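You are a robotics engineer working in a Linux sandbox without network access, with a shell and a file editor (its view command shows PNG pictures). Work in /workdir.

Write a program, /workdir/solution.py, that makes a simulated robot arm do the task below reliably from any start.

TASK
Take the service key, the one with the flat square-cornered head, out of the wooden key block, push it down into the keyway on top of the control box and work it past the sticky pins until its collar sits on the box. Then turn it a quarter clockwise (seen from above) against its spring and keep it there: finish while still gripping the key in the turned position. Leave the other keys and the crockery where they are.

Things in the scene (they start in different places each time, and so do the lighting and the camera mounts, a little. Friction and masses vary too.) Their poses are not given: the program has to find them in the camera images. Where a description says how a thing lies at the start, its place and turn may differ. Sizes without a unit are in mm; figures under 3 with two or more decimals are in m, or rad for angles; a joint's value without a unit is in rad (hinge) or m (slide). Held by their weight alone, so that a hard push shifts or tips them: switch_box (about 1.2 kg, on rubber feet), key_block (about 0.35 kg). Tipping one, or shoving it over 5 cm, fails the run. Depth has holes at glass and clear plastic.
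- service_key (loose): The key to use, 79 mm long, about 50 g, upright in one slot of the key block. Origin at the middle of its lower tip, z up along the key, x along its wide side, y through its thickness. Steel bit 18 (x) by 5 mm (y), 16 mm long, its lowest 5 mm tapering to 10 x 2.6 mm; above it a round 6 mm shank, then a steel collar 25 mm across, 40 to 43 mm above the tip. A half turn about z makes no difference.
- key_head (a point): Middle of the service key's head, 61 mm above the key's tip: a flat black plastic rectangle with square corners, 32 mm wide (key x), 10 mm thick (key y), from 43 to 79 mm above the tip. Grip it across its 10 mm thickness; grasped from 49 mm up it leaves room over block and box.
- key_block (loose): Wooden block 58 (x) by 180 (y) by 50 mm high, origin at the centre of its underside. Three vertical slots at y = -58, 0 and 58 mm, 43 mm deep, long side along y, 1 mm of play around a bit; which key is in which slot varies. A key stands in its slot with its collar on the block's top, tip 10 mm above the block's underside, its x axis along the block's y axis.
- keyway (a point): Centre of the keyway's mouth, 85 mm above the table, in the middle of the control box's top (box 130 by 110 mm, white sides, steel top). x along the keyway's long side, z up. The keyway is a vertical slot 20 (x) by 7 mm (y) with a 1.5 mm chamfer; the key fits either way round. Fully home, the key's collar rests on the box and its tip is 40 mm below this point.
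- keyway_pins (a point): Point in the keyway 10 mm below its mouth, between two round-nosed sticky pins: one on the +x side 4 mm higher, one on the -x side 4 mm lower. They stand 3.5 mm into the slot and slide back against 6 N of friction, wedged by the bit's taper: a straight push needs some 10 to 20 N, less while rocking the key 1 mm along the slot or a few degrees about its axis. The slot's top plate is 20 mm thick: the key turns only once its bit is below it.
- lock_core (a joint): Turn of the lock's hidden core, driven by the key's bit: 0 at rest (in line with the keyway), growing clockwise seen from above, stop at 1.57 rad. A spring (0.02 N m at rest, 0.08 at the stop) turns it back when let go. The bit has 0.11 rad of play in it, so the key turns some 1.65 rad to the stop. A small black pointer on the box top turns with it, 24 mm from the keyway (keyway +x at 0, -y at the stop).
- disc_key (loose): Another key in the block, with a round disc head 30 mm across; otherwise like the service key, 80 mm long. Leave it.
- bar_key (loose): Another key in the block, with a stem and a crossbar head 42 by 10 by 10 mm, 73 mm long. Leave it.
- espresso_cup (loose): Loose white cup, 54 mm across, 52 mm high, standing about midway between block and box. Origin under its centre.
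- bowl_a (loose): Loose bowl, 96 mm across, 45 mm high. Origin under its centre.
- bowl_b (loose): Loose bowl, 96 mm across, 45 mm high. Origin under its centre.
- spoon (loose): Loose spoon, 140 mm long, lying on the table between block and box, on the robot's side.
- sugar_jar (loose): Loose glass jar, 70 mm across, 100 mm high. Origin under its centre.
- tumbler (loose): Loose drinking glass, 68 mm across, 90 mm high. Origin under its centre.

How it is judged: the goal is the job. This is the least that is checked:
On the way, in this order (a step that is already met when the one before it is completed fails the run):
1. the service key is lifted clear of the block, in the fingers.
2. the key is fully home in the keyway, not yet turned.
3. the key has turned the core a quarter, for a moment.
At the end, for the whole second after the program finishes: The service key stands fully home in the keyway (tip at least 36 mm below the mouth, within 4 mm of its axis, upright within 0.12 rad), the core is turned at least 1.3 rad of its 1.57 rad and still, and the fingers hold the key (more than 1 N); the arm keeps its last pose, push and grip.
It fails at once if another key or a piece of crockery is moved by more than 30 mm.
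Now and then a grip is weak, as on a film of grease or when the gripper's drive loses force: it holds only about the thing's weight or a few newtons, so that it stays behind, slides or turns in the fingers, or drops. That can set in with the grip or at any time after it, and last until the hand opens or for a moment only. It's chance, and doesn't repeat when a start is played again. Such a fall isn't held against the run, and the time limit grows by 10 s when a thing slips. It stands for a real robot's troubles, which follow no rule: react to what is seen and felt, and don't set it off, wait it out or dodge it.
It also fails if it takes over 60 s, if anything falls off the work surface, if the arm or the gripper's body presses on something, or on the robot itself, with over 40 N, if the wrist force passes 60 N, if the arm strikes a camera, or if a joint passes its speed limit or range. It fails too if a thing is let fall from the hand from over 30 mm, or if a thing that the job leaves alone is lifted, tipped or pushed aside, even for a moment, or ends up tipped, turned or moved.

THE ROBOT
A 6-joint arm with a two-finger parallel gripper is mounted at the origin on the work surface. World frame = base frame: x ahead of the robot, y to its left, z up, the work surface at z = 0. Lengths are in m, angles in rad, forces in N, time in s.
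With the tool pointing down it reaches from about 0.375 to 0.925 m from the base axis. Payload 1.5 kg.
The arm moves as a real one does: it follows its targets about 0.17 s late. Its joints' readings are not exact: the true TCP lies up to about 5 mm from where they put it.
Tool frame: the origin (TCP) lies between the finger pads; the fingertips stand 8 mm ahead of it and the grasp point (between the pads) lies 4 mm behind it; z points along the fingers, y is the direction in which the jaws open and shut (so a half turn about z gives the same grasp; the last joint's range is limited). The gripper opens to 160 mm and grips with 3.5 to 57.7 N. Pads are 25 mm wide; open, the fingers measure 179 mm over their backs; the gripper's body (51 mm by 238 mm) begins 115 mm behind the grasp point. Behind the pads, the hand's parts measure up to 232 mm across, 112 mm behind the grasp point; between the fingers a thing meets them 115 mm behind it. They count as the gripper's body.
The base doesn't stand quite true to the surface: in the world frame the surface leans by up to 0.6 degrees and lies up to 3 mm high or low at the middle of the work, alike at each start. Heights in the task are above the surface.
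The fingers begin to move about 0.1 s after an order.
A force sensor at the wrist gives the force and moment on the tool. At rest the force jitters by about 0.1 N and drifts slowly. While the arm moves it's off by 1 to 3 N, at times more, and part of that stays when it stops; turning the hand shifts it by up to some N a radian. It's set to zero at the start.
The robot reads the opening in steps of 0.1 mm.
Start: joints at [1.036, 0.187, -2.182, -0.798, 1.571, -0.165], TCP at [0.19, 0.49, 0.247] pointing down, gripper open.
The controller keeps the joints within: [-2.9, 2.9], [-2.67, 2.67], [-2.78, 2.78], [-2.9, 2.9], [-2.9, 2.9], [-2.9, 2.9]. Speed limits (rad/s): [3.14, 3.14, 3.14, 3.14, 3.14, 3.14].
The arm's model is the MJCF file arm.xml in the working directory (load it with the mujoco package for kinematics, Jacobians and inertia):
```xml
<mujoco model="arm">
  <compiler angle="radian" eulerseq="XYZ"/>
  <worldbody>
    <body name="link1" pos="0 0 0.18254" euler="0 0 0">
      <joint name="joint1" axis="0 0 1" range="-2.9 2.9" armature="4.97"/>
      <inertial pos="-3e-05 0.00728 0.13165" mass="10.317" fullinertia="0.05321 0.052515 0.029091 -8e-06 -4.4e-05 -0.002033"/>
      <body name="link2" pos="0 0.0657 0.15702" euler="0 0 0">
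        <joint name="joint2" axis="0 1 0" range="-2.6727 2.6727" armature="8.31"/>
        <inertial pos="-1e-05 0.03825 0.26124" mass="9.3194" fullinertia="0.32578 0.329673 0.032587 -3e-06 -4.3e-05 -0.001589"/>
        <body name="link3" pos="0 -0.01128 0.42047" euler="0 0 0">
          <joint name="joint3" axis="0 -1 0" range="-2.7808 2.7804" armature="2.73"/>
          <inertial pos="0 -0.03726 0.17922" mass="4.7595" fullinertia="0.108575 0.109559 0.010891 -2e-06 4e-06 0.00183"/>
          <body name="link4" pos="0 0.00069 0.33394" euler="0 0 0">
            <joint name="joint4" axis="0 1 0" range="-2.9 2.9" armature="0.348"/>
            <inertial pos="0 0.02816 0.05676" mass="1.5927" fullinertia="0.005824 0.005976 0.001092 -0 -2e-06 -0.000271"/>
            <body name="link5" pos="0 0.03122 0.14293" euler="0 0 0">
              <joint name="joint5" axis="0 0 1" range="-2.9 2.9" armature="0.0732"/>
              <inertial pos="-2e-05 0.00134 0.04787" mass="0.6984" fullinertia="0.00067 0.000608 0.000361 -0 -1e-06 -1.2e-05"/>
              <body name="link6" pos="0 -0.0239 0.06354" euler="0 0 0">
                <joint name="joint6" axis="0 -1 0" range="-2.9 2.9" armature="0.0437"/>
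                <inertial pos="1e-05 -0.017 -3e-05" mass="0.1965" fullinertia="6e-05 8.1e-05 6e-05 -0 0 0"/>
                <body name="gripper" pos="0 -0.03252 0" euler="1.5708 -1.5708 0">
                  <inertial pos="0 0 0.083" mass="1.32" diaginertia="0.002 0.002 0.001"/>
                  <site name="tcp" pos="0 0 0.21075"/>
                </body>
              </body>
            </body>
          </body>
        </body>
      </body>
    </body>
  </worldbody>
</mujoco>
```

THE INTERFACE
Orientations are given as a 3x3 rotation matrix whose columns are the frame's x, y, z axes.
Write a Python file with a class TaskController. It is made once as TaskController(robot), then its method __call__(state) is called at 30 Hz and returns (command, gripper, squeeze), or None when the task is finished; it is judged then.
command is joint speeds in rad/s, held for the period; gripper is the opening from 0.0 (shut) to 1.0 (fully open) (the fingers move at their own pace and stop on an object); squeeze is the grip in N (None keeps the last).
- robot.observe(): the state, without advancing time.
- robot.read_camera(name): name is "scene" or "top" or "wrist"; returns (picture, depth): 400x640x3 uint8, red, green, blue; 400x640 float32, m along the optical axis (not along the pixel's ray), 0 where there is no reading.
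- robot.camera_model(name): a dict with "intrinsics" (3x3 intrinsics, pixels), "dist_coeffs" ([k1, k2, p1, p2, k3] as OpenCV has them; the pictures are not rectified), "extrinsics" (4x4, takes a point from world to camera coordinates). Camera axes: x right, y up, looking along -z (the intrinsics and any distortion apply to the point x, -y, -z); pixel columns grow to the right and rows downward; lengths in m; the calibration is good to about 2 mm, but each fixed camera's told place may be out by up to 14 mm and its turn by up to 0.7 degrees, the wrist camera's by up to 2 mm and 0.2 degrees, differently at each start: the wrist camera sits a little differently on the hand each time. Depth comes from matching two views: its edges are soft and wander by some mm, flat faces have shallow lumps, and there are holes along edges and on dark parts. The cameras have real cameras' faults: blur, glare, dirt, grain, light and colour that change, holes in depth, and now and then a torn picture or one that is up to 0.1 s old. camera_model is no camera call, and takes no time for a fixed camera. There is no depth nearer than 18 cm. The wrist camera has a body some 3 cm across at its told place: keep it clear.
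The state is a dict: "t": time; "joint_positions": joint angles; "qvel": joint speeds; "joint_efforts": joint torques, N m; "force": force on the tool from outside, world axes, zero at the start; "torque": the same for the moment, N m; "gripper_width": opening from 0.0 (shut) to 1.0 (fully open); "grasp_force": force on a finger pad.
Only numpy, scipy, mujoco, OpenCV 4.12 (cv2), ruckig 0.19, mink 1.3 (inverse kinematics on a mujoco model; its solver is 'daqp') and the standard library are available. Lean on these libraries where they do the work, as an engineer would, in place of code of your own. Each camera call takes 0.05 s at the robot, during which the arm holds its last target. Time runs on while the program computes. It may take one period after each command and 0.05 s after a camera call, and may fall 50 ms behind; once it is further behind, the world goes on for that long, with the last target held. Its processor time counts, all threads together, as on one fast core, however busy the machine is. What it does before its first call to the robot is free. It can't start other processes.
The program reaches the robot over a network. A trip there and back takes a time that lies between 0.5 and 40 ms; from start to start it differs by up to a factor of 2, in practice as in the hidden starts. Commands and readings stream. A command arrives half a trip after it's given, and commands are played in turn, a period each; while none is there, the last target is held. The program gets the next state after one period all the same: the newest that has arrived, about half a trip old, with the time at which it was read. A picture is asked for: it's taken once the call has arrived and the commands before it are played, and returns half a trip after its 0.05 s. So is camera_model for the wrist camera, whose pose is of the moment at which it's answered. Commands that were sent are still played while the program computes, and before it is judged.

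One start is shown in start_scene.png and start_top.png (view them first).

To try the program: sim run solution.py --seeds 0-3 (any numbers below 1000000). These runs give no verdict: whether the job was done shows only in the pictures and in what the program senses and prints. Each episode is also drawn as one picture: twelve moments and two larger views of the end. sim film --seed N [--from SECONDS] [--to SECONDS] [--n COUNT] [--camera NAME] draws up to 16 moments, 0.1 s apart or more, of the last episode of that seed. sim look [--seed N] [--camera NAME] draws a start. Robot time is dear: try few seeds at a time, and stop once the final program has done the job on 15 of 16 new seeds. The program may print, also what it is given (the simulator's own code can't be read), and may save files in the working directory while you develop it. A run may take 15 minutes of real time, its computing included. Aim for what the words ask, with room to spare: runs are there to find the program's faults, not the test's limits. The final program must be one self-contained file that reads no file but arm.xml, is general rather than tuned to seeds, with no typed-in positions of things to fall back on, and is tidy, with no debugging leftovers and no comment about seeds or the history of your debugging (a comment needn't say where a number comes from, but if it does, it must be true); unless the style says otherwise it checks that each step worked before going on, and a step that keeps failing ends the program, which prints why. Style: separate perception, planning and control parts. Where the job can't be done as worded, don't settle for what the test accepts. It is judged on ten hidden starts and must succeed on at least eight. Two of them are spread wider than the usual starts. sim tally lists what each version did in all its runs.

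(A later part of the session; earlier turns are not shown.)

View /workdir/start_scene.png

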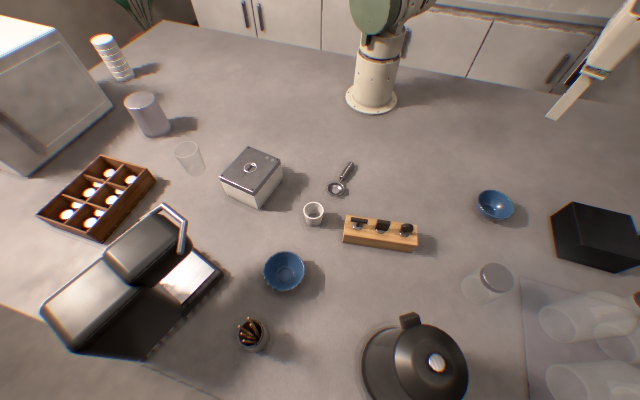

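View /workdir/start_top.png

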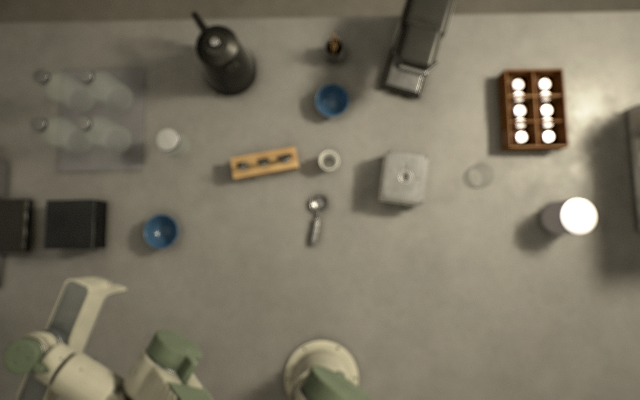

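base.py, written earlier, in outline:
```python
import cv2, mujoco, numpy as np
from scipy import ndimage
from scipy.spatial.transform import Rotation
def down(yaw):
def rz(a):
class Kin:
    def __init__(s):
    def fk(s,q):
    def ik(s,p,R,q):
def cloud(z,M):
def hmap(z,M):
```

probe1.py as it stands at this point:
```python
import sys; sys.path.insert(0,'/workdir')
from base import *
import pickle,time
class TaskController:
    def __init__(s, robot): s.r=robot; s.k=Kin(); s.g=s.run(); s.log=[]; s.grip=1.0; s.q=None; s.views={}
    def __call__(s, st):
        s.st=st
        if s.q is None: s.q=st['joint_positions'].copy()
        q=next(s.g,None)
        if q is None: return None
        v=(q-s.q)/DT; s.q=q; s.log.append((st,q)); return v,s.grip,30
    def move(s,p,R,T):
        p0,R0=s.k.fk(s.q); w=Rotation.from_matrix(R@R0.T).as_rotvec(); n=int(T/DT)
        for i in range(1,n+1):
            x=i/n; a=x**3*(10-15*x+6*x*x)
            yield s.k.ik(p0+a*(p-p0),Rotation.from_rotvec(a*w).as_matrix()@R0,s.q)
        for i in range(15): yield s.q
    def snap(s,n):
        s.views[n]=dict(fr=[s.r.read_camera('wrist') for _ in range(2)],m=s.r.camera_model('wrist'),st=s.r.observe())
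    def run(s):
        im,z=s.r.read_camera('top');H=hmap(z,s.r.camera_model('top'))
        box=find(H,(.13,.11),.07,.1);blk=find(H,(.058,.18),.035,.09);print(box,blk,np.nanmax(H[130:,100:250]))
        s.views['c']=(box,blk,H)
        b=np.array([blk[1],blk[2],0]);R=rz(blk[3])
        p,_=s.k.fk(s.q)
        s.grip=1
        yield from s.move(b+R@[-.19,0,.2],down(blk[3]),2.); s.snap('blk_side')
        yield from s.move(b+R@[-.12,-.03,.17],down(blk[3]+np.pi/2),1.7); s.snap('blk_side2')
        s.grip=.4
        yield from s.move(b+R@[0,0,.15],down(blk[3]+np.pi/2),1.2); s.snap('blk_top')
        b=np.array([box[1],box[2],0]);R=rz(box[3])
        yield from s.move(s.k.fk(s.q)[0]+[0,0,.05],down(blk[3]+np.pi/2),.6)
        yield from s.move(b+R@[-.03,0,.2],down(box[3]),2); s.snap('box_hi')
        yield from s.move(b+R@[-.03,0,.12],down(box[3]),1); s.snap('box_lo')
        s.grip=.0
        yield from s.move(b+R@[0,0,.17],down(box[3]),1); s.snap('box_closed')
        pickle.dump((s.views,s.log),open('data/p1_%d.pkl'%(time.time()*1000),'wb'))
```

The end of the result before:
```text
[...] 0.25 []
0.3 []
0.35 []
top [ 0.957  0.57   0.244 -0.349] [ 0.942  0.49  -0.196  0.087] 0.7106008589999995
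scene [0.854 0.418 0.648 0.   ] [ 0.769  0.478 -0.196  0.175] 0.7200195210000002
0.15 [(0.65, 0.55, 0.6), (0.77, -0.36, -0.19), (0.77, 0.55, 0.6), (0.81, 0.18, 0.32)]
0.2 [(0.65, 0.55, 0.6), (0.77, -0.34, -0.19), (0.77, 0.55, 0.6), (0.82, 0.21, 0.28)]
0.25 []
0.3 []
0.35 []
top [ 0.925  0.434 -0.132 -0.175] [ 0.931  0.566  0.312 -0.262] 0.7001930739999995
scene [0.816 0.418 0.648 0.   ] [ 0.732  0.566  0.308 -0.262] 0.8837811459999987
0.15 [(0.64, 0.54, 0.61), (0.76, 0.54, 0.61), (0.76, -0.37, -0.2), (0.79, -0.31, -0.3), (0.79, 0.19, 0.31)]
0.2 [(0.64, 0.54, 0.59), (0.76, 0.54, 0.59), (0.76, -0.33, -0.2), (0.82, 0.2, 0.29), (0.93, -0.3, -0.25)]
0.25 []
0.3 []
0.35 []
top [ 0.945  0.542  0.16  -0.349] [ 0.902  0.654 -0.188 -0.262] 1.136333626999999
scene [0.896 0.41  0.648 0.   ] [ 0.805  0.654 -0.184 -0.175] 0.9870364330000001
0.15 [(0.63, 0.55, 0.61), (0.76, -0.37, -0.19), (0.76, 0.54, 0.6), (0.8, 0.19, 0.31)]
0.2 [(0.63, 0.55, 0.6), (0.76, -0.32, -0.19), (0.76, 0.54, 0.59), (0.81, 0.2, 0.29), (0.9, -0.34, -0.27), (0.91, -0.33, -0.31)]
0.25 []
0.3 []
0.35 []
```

```bash
cd /workdir; python - <<'E'
s=open('probe1.py').read()
a=s.index("        yield from s.move(b+R@[-.19");b=s.index("        b=np.array([box[1]")
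s=s[:a]+'''        sg=-1 if np.hypot(b[0],b[1])>.55 else 1
        Rr=Rotation.from_rotvec(R[:,1]*sg*.55).as_matrix()
        yield from s.move(b+[0,0,.07]+Rr@R@[0,-.04,.11],Rr@down(blk[3]+np.pi/2),2.); s.snap('blk_side')
        s.grip=.3
        yield from s.move(b+R@[0,0,.17],down(blk[3]+np.pi/2),1.2); s.snap('blk_top')
        yield from s.move(b+R@[0,0,.115],down(blk[3]+np.pi/2),.8); s.snap('blk_lo')
'''+s[b:]
s=s.replace("[0,0,.05]","[0,0,.085]")
open('probe1.py','w').write(s)
E
time sim run probe1.py --seeds 0-3
cat > a3.py <<'E'
import pickle,glob,numpy as np,cv2
for i,f in enumerate(sorted(glob.glob('data/p1*'))):
    V,log=pickle.load(open(f,'rb'))
    ims=[V[k]['fr'][0][0][...,::-1] for k in V if k!='c']
    cv2.imwrite(f'pics/v{i}.png',np.vstack([np.hstack(ims[:3]),np.hstack(ims[3:])]))
E
python a3.py
```

View /workdir/pics/v0.png

View /workdir/pics/v1.png

View /workdir/pics/v2.png

View /workdir/pics/v3.png

```text
seed 0: ran (15.07 s, 0.84 s of it while the program computed)
  peaks (forces smoothed over 0.04 s; joint_speed as a share of its limit): {'wrist_N': 2.1, 'joint_speed': 0.85}
  printed:
    (np.float32(0.9430121), np.float64(0.5700000000000001), np.float64(0.244), np.float64(-0.3490658503988659)) (np.float32(0.9258146), np.float64(0.49), np.float64(-0.196), np.float64(0.08726646259971647)) 0.22806324
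seed 1: ran (14.76 s, 0.5 s of it while the program computed)
  peaks (forces smoothed over 0.04 s; joint_speed as a share of its limit): {'wrist_N': 2.17, 'joint_speed': 0.71}
  printed:
    (np.float32(0.9426522), np.float64(0.41800000000000004), np.float64(-0.08399999999999996), np.float64(0.3490658503988659)) (np.float32(0.9291209), np.float64(0.466), np.float64(0.30800000000000005), np.float64(0.0)) 0.23046839
seed 2: ran (15.28 s, 1.0 s of it while the program computed)
  peaks (forces smoothed over 0.04 s; joint_speed as a share of its limit): {'wrist_N': 2.41, 'joint_speed': 0.7}
  printed:
    (np.float32(0.9218881), np.float64(0.65), np.float64(0.19599999999999995), np.float64(-0.3490658503988659)) (np.float32(0.94618666), np.float64(0.67), np.float64(-0.08399999999999996), np.float64(-0.2617993877991494)) 0.22839792
seed 3: ran (14.95 s, 0.69 s of it while the program computed)
  peaks (forces smoothed over 0.04 s; joint_speed as a share of its limit): {'wrist_N': 1.97, 'joint_speed': 0.45}
  printed:
    (np.float32(0.9596839), np.float64(0.5940000000000001), np.float64(-0.252), np.float64(0.08726646259971647)) (np.float32(0.917444), np.float64(0.41800000000000004), np.float64(0.20399999999999996), np.float64(-0.2617993877991494)) 0.22699246
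seed 0 drawn, picture: /workdir/pics/film_10_0.png
seed 1 drawn, picture: /workdir/pics/film_10_1.png
seed 2 drawn, picture: /workdir/pics/film_10_2.png
seed 3 drawn, picture: /workdir/pics/film_10_3.png
4 run

real	0m29.093s
user	0m0.048s
sys	0m0.016s
```

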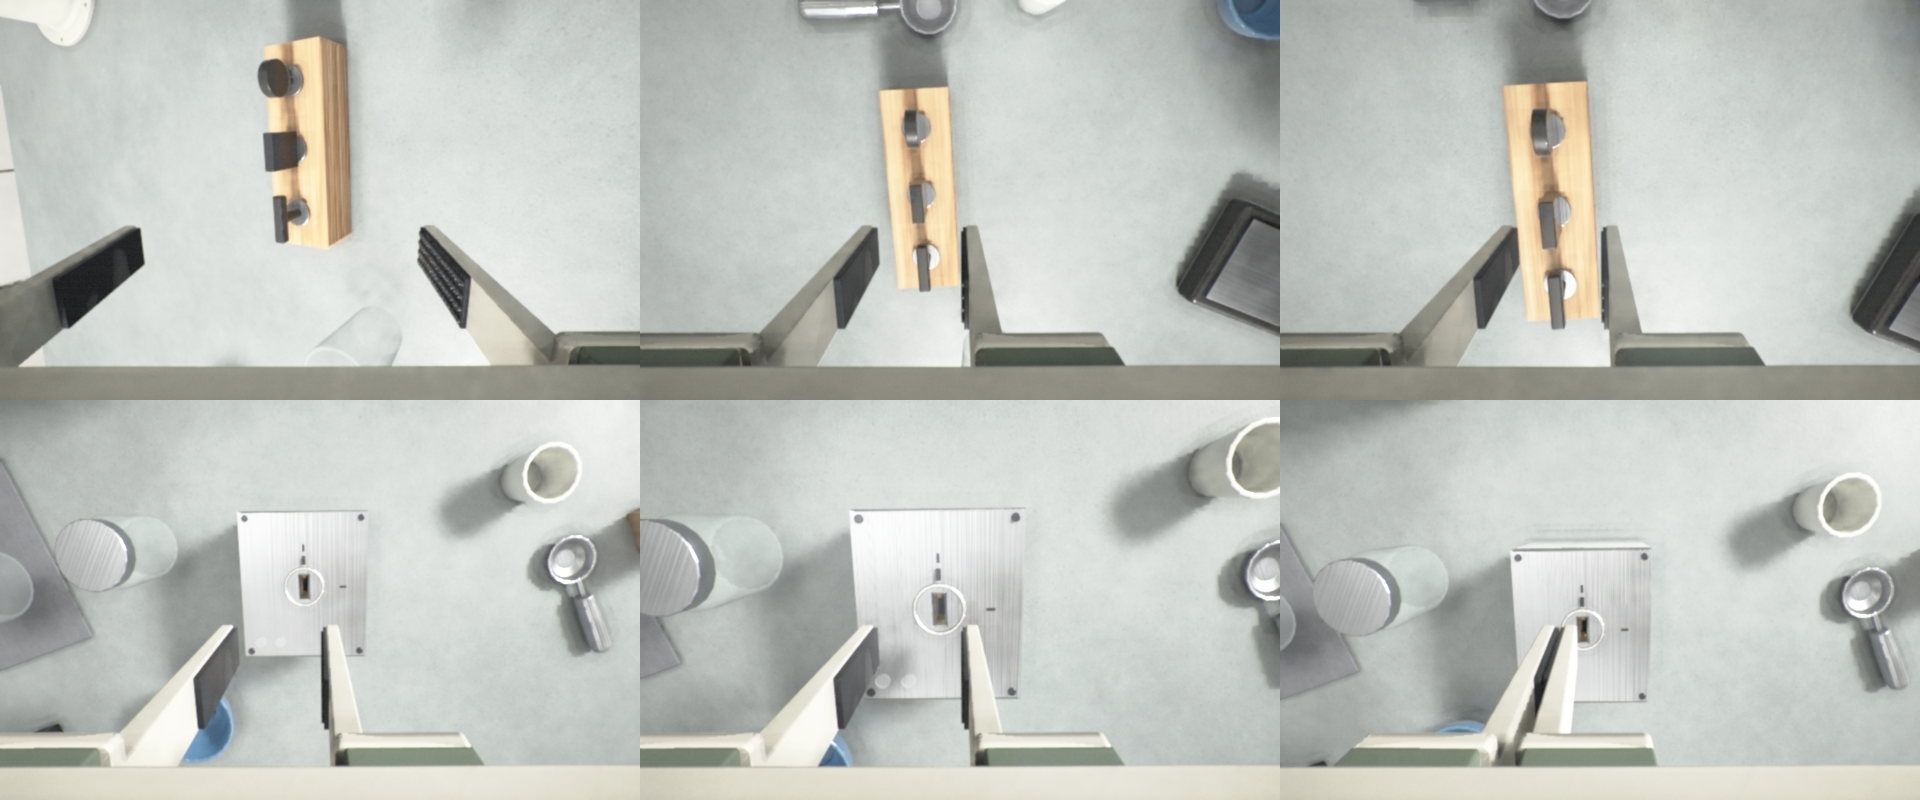

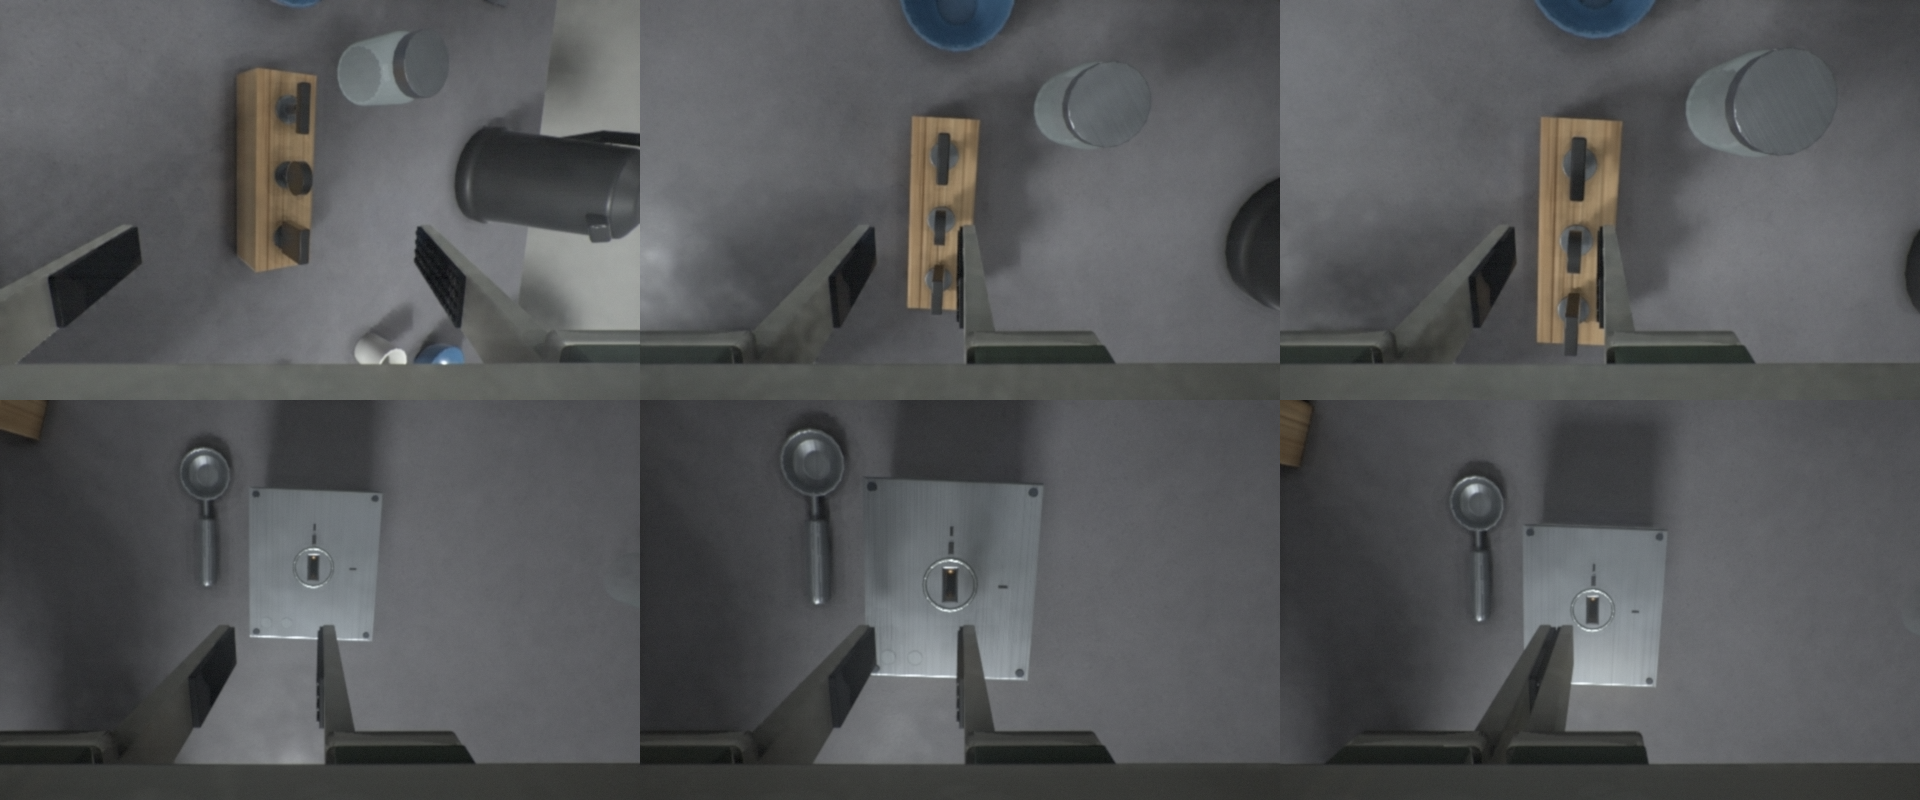

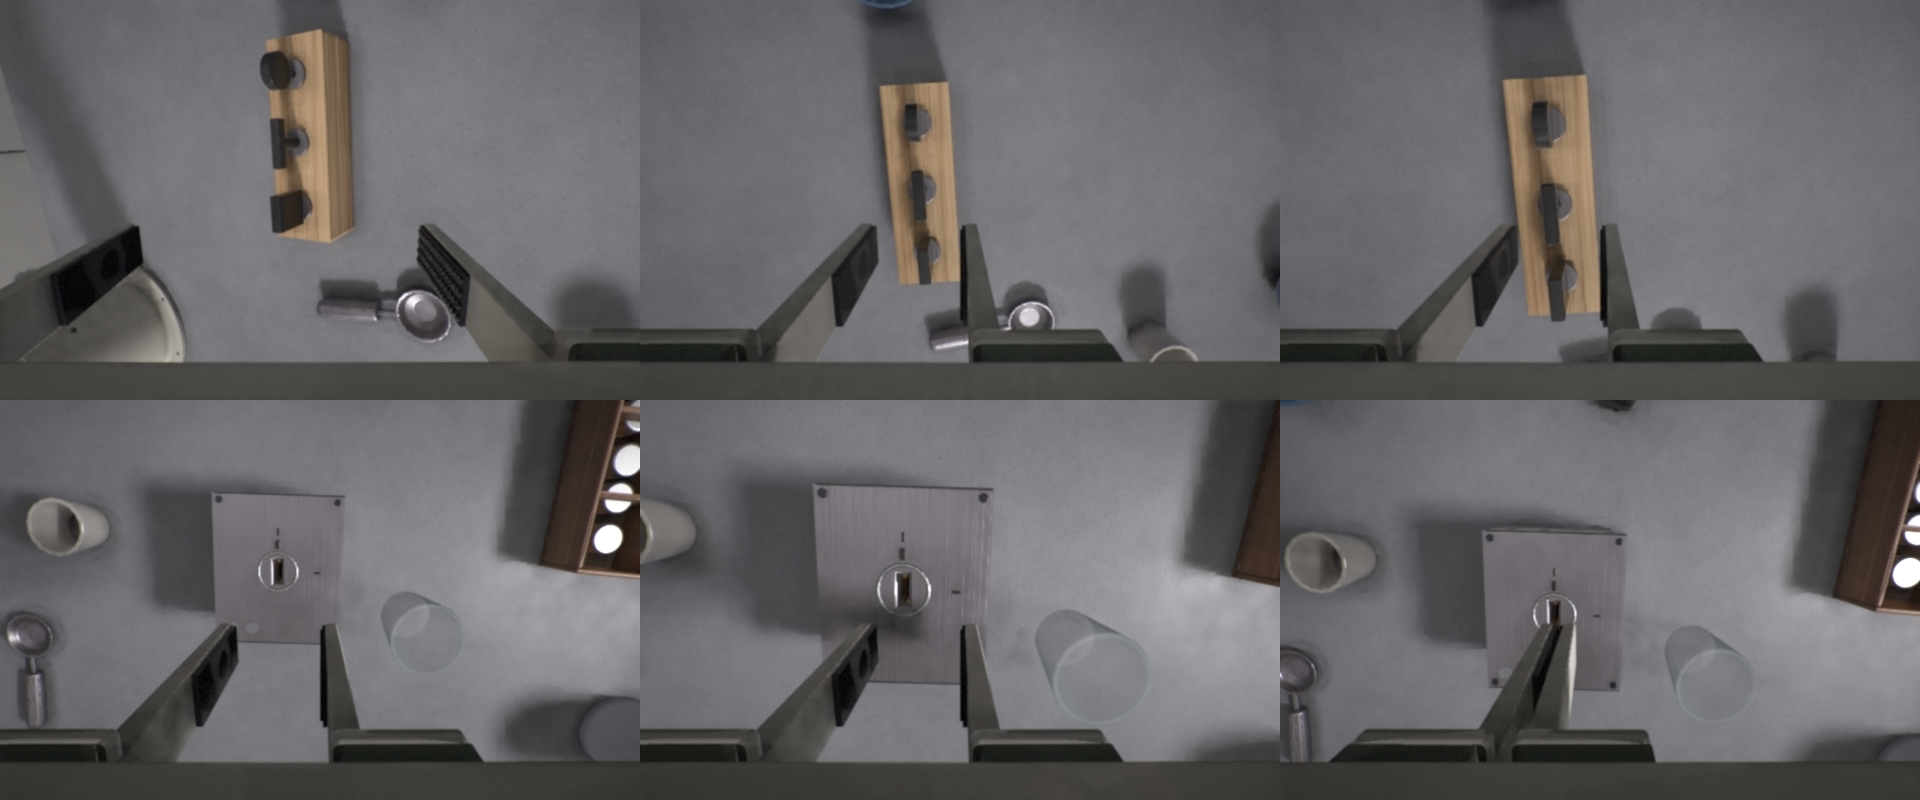

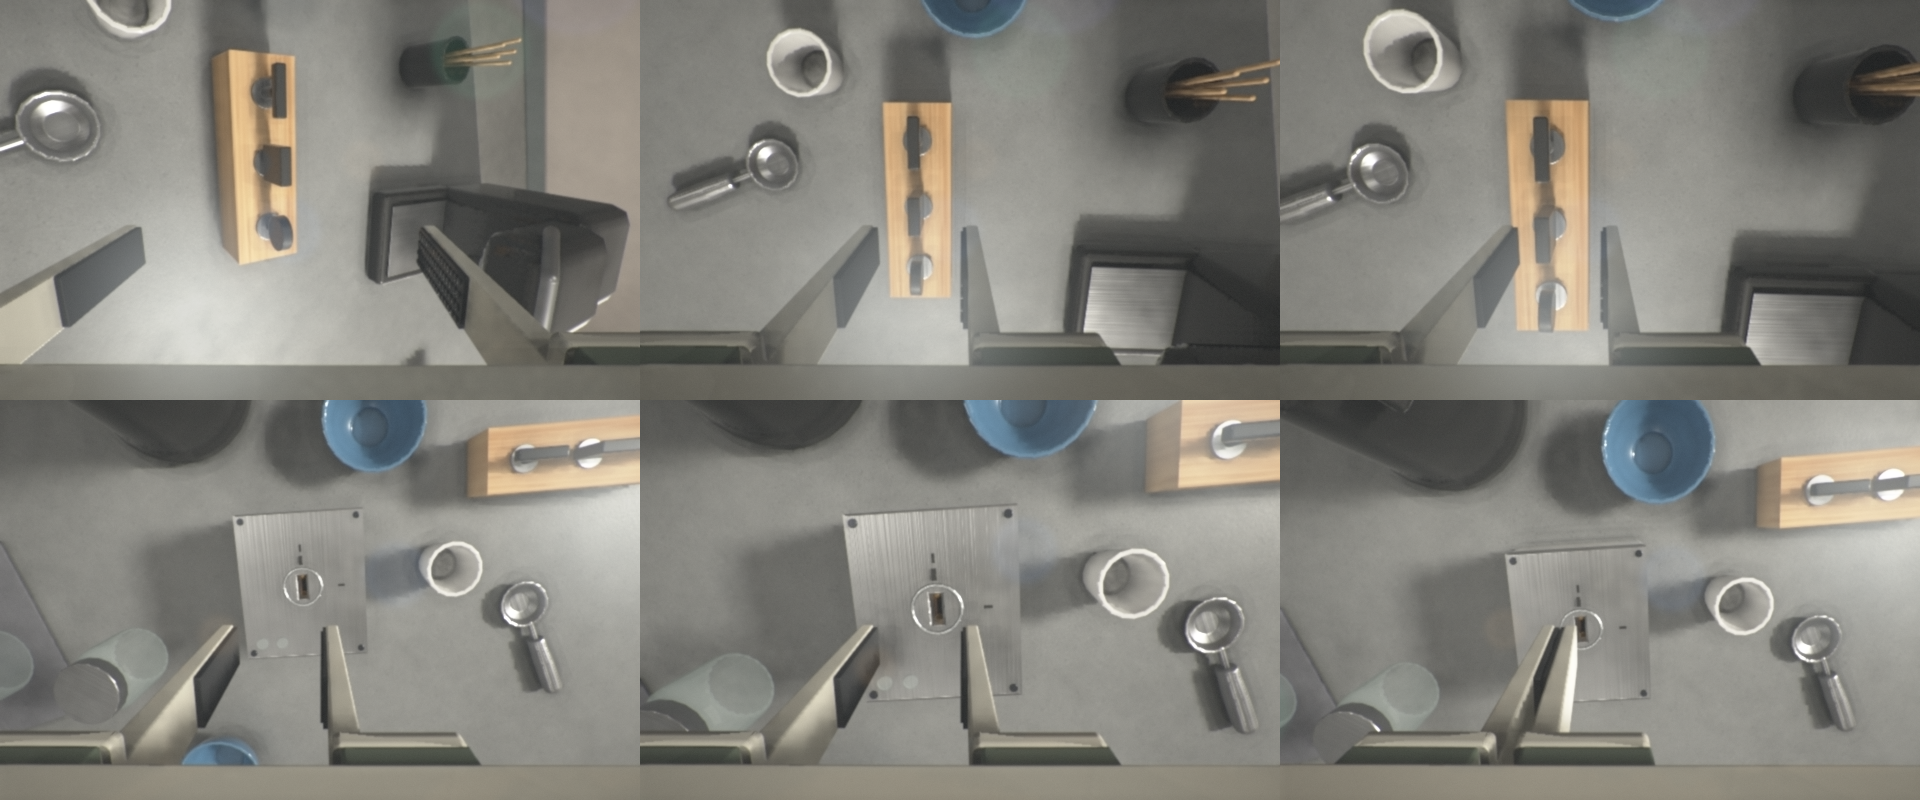

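```bash
cd /workdir; ls . data; cat > a4.py <<'E'
from base import *
import pickle,glob
np.set_printoptions(precision=4,suppress=True,linewidth=170)
k=Kin();rows=[]
for i,f in enumerate(sorted(glob.glob('data/p1*'))):
    V,log=pickle.load(open(f,'rb'));r=[]
    for n in V:
        if n=='c':continue
        v=V[n];P=cloud(v['fr'][0][1],v['m']);z=v['fr'][0][1]
        h=P[...,2];s=(z>0)&(abs(h)<.015);A=np.c_[P[s][:,:2]-P[200,320,:2]*0-[.55,0],np.ones(s.sum())];ss=np.ones(len(A),bool)
        for t in (.006,.003,.002):
            w=np.linalg.lstsq(A[ss],h[s][ss],rcond=None)[0];e=h[s]-A@w;ss=abs(e)<t
        H=.085 if 'box' in n else .05
        hh=h-((P[...,0]-.55)*w[0]+P[...,1]*w[1]+w[2]);t=(z>0)&(abs(hh-H)<.005)
        print(i,n,w*1000,'sd',e[ss].std()*1000,'top',np.median(hh[t])*1000,np.median(h[t])*1000)
        im=cv2.applyColorMap(np.clip((h+.01)/.12*255,0,255).astype('u1'),cv2.COLORMAP_TURBO);im[z==0]=0;r.append(im[:360,160:480])
    rows.append(np.hstack(r))
    if i==0:
        for j in range(0,len(log),8):
            st,q=log[j];p,R=k.fk(q);p2,R2=k.fk(st['joint_positions'])
            print(round(st['t'],2),(st['joint_positions']-q)*1000,(p2-p)*1000,st['force'],st['torque'],round(st['gripper_width'],3),round(st['grasp_force'],1))
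cv2.imwrite('pics/d.png',np.vstack(rows))
E
python a4.py
```

View /workdir/pics/d.png

View /workdir/pics/film_10_2.png

```text
.:
a0.py
a1.py
a2.py
a3.py
arm.xml
base.py
data
pics
probe0.py
probe1.py
start_scene.png
start_top.png

data:
p0_1799220224442.pkl
p0_1799220224619.pkl
p0_1799220225292.pkl
p0_1799220226869.pkl
p0_1799220233893.pkl
p0_1799220235807.pkl
p1_1799220425489.pkl
p1_1799220425884.pkl
p1_1799220426469.pkl
p1_1799220427151.pkl
0 blk_side [-0.3314 -8.4843  0.8659] sd 0.7945881771692875 top 49.91115852663071 52.393465196946764
0 blk_top [-0.9715 -7.5789  1.7299] sd 0.7622028821528674 top 49.811313112412535 53.03171348284069
0 blk_lo [-1.0009 -7.6923  1.4106] sd 0.7181137785798857 top 49.85410149086359 52.782001146192414
0 box_hi [1.9145 0.8588 0.8725] sd 0.7956814697796307 top 85.06431918842003 86.16499462320459
0 box_lo [1.4316 0.3455 0.327 ] sd 0.7268768734239073 top 85.15364160998132 85.58817873246996
0 box_closed [2.0501 0.7289 0.822 ] sd 0.7658693591690219 top 85.09293930829037 86.12172543243906
0.0 [ 0.0712  0.0432  0.0651  0.0129 -0.022   0.0915] [-0.0164  0.0323  0.0035] [0. 0. 0.] [-0.0001 -0.0012  0.0007] 1.0 0.0
1.17 [ 39.3318  22.38    35.865    4.0353 -10.8587  47.9695] [-8.2302 18.8306  3.3709] [-0.4693  0.7863 -0.5108] [0.0737 0.0626 0.0008] 1.0 0.0
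1.43 [164.2534  72.8168  97.7834 -18.5256 -33.2107 200.959 ] [-30.4507  68.189   10.6193] [-0.9069  0.6621 -0.3342] [0.1011 0.0636 0.0082] 1.0 0.0
1.7 [ 314.2235   43.2258   37.5477 -111.1573   -7.135   380.4834] [-50.61   113.7569  16.3213] [-1.559   1.6166 -0.0186] [ 0.0948 -0.0259 -0.0087] 1.0 0.0
1.97 [ 306.9175 -127.3774 -134.1683 -129.3688   71.7199  378.5896] [-57.9971 133.173   18.5447] [-0.6478 -0.8517 -0.4128] [ 0.0341 -0.1639 -0.0111] 1.0 0.0
2.23 [ 172.7374 -192.4412 -244.     -135.9143   92.2027  229.8974] [-49.4586 116.4805  16.9891] [-2.0143  0.4209  0.9604] [-0.0376 -0.3922  0.0216] 1.0 0.0
2.5 [  70.7709 -134.4873 -205.5806 -116.6199   61.0157  105.8388] [-29.6635  69.5305   9.8144] [-2.9519 -1.4498 -0.0513] [-0.0903 -0.5575  0.0669] 1.0 0.0
2.77 [ 15.528  -40.4094 -69.5222 -47.4976  20.1644  29.1149] [-7.0352 18.852   2.0445] [-1.6101 -0.0203 -0.5285] [-0.0715 -0.6102  0.0731] 1.0 0.0
3.03 [ 0.1007 -0.9779 -1.0057 -9.4327  2.5372  2.205 ] [ 2.701  -0.4412  0.6736] [-3.2322 -0.6113  0.8855] [ 0.0232 -0.5839  0.0162] 1.0 0.0
3.3 [ 0.364  -1.017   6.1156 -6.0288  0.4966  0.1204] [ 4.8891 -1.8401  3.0514] [-3.481   0.0043  0.6552] [ 0.038  -0.5419  0.0074] 1.0 0.0
3.69 [ 3.0494 15.5244 40.0993 29.4364 -7.2041  6.8798] [ 7.5545 -3.4843  3.0024] [-3.7896  0.0044  0.6737] [ 0.064  -0.5365  0.0006] 0.965 0.0
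3.96 [ 19.1545  83.1248 184.5805 193.2154 -45.5035  39.2099] [19.0418 -9.7399  1.2397] [-2.8062  0.0853  0.2916] [ 0.0238 -0.5367  0.0179] 0.643 0.0
4.22 [ 35.7985  81.4978 233.0988 279.5013 -77.3898  53.2491] [ 24.9302 -13.5326   2.2655] [-2.9423 -1.1909  0.9876] [ 0.0031 -0.2971  0.0062] 0.324 0.0
4.49 [ 27.765   23.7803 135.2656 179.9538 -56.7893  31.8872] [ 16.6688 -10.024    3.8169] [-3.9527  0.6301 -0.1266] [-0.0147  0.0266 -0.0026] 0.3 0.0
4.76 [  3.9532  -1.1921  25.5059  23.9074 -10.7992   4.7337] [ 6.1894 -4.6814  5.1395] [-4.0917 -0.3273 -0.0602] [0.0095 0.1547 0.0215] 0.3 0.0
5.03 [ 0.5367 -2.1102 10.9626 -3.4887 -1.1785  0.2761] [ 6.2662 -3.8342  5.8918] [-3.4453 -0.1267 -0.1248] [-0.0336  0.1452  0.0074] 0.3 0.0
5.42 [ 0.0958 -2.6306  9.2494 -2.3696 -0.2011  0.0529] [ 5.3261 -3.2315  5.2816] [-3.4191 -0.0628 -0.1526] [-0.0333  0.1408  0.0163] 0.3 0.0
5.68 [  0.1205 -51.7388  22.9075  57.3402  -0.1229   0.0585] [ 6.0959 -3.6582 23.2752] [-2.9428  0.1686  1.4923] [-0.0298  0.1476  0.0079] 0.3 0.0
5.95 [  0.0129 -55.9413  19.1366  62.1421  -0.095    0.0513] [ 5.3785 -3.2811 22.5559] [-2.3952 -0.1948  0.5293] [-0.0428  0.1282  0.0102] 0.3 0.0
6.22 [-0.2221 -4.3816  9.6107  3.9148 -0.0691  0.054 ] [ 4.6905 -3.0008  4.4531] [-3.524  -0.6437 -0.3346] [-0.0331  0.1262 -0.0013] 0.3 0.0
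6.48 [-0.154  -1.4225  8.6621 -5.4357 -0.1308  0.0602] [ 5.7814 -3.6394  4.5596] [-3.5608 -0.0327  0.0701] [-0.0191  0.1455  0.0053] 0.3 0.0
6.88 [ -0.1496  19.4464   5.3622 -28.3115  -0.0136   0.0414] [ 5.4263 -3.3848 -2.6113] [-3.542   0.0452 -0.0145] [-0.0173  0.1435  0.0159] 0.3 0.0
7.15 [  -0.3554  130.0545  -30.9307 -165.0039   -0.0843    0.0219] [  2.5932  -1.8155 -44.8292] [-2.9616  0.5797 -0.2323] [-0.0247  0.1184  0.0015] 0.3 0.0
7.42 [  0.0702  21.9977  -3.8152 -47.1468  -0.0438   0.0747] [ 6.268  -3.7688 -3.1776] [-4.0646  0.1268  2.0728] [-0.0337  0.1245 -0.0003] 0.3 0.0
7.68 [-0.1644  1.8289  5.0051 -7.6899 -0.0683  0.047 ] [ 3.8028 -2.4269  2.6389] [-3.6498 -0.0575 -0.2372] [-0.0313  0.1557  0.0107] 0.3 0.0
7.95 [-1.0443  1.6646  7.8128 -5.7922 -0.0217 -3.1922] [ 4.519  -3.3817  3.4543] [-3.288   0.0648 -0.0184] [-0.0177  0.1297  0.017 ] 0.3 0.0
8.22 [ -31.6455    7.6029   21.667    -0.4009   -0.312  -103.7931] [  3.3914 -21.0901   4.7743] [-3.6201 -0.6724  0.5935] [-0.093   0.1282 -0.0013] 0.3 0.0
8.48 [ -92.7557   13.7334   31.5809    4.1873   -0.4541 -303.0694] [ -0.1182 -52.4569   4.6205] [-2.9149 -1.3361  0.9675] [-0.1267  0.0955  0.016 ] 0.3 0.0
8.75 [-148.8003   -1.2212    8.1821   -4.4444   -0.3339 -475.5229] [ -2.1261 -77.6606   4.7775] [ 1.6827 -0.4455  0.7071] [-0.0735 -0.0039  0.0118] 0.3 0.0
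9.02 [-160.383   -32.347   -41.6228  -24.9789   -0.0566 -522.2384] [ -2.3353 -83.3668   5.4125] [ 2.9904 -2.0274  1.2776] [-0.0846 -0.086  -0.0316] 0.3 0.0
9.28 [-120.1846  -45.3965  -67.2155  -36.7817    0.2749 -419.5709] [ -0.7981 -66.754    5.1884] [ 5.7929 -4.2556 -0.1188] [-0.12   -0.1684 -0.0729] 0.3 0.0
9.55 [ -59.4855  -30.5146  -45.5485  -29.1866    0.6542 -227.0123] [  1.7003 -34.952    4.7226] [ 6.5955 -5.9533 -0.5651] [-0.1704 -0.1836 -0.0908] 0.3 0.0
9.82 [-11.7776  -6.9567  -5.352  -11.9613   0.5543 -52.2901] [ 4.2041 -5.8828  4.3541] [ 6.2906 -7.3644 -0.3615] [-0.243  -0.1977 -0.1058] 0.3 0.0
10.08 [-1.0209 -0.6524  6.4971 -6.2755  0.2765 -3.1437] [5.1628 1.0032 4.4453] [ 5.948  -8.156   0.0293] [-0.3063 -0.1635 -0.0959] 0.3 0.0
10.35 [-0.5559 -0.3164  7.7869 -5.857   0.1142 -0.097 ] [5.548  1.3645 4.7063] [ 5.9267 -8.6359  0.0604] [-0.3037 -0.1822 -0.093 ] 0.3 0.0
10.75 [  0.0696 -18.6861  17.5685  22.4662  -0.0286   0.0771] [ 5.6352  1.7419 13.8124] [ 5.378  -8.7065  0.494 ] [-0.3157 -0.1582 -0.092 ] 0.3 0.0
11.02 [  0.0443 -58.2853  29.5261  72.4966  -0.0232   0.0416] [ 6.2517  1.9142 31.3666] [ 6.1833 -8.8564  0.9543] [-0.3068 -0.1662 -0.0856] 0.3 0.0
11.28 [ -0.0353 -47.2016  19.9714  55.8608  -0.0763   0.087 ] [ 5.6315  1.6619 23.8684] [ 5.3893 -8.5104 -0.002 ] [-0.3047 -0.1863 -0.0875] 0.3 0.0
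11.55 [-0.0284 -4.9146 10.0344  4.1984 -0.0215  0.0498] [5.378  1.6047 5.6468] [ 5.9186 -8.2629 -0.3229] [-0.3246 -0.1443 -0.1047] 0.3 0.0
11.82 [-0.0394 -1.4449  8.8369 -5.4212 -0.1328  0.0661] [6.4687 1.897  5.157 ] [ 5.9969 -8.5986  0.096 ] [-0.3122 -0.1822 -0.1004] 0.3 0.0
12.22 [ 0.2341  0.5578  7.4923 -7.3827 -0.1343  0.3133] [5.7581 1.8508 3.8887] [ 5.781  -8.3055  0.149 ] [-0.302  -0.167  -0.0923] 0.3 0.0
12.48 [  7.7303  21.0629 -12.8112 -43.4037   0.0363   6.5562] [-2.0279  4.2278 -8.2524] [ 5.254  -7.8376 -0.5546] [-0.2827 -0.1405 -0.0991] 0.069 0.0
12.75 [ 10.6468  27.987  -25.903  -67.8703  -0.091   10.1274] [ -4.0336   5.551  -12.9037] [ 4.8931 -8.7534  0.5523] [-0.3083 -0.1682 -0.0834] 0.003 0.0
13.02 [  4.7162  10.8167  -8.972  -36.2635  -0.1686   4.9407] [ 1.7154  3.4319 -2.7232] [ 6.5469 -9.1639  0.2412] [-0.3285 -0.1749 -0.0839] 0.003 0.0
13.28 [ 0.343   0.8052  6.3696 -8.1372 -0.1196  0.4823] [5.1576 1.5855 3.8006] [ 5.7154 -8.6564  0.0409] [-0.3122 -0.191  -0.1156] 0.003 0.0
13.55 [ 0.1313  0.4701  7.7217 -5.871  -0.1073  0.0649] [5.3768 1.5125 4.0882] [ 5.6736 -8.2927  0.054 ] [-0.2892 -0.1741 -0.0874] 0.003 0.0
1 blk_side [-1.2493 -0.3971 -2.1138] sd 0.8257368403106012 top 49.94874318936453 47.784067358699474
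1 blk_top [ 0.2649 -1.0976  0.128 ] sd 0.7631879450538739 top 50.022944025029226 49.80102228295552
1 blk_lo [-0.5866 -1.6631 -0.4188] sd 0.7224965611906008 top 50.02504262252478 49.14050943523798
1 box_hi [ 1.8195 -6.6811  1.5751] sd 0.784461448924792 top 85.37508867982027 87.42684950155083
1 box_lo [ 1.2252 -6.3934  0.7393] sd 0.725571499976453 top 85.36718405544056 86.62295322225377
1 box_closed [ 2.0489 -6.3861  1.4423] sd 0.7630094438746367 top 85.35868018502768 87.25007253245548
2 blk_side [-0.1163 -5.2377  1.3819] sd 0.7937639815629268 top 49.98944162033765 50.248887729158255
2 blk_top [-0.5879 -2.3295  1.1517] sd 0.7625213825913427 top 49.91681668746883 50.629475946366796
2 blk_lo [-1.358  -2.4556  0.4708] sd 0.7204612760306062 top 49.9619092271847 50.06186993798367
2 box_hi [ 1.4186 -6.5363  1.8708] sd 0.7870588687182598 top 85.26879096596313 88.80439098514705
2 box_lo [ 0.9795 -6.3173  1.4087] sd 0.7242230106212435 top 85.31514697828159 88.31273519704908
2 box_closed [ 1.6306 -6.4809  1.9195] sd 0.7641799336129126 top 85.27386215780754 88.87485186238031
3 blk_side [ 4.1119 -3.9795 -1.2828] sd 0.816348925118449 top 50.171514229463426 49.66133368180492
3 blk_top [ 4.2525 -5.6901 -1.5283] sd 0.7712105421381918 top 50.06872757130912 49.50848292992261
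3 blk_lo [ 3.4819 -5.4476 -1.712 ] sd 0.7283691619786836 top 50.14010952398823 49.26533284858156
3 box_hi [ 0.8429 -3.6983 -1.6394] sd 0.7994780405702004 top 85.53833277797631 83.25780116241735
3 box_lo [ 1.1067 -4.6827 -1.5369] sd 0.7302055223288626 top 85.62562181133762 83.28454043379621
3 box_closed [ 1.4011 -4.1179 -1.4834] sd 0.7702467013638279 top 85.58566151350702 83.48016513289403
```

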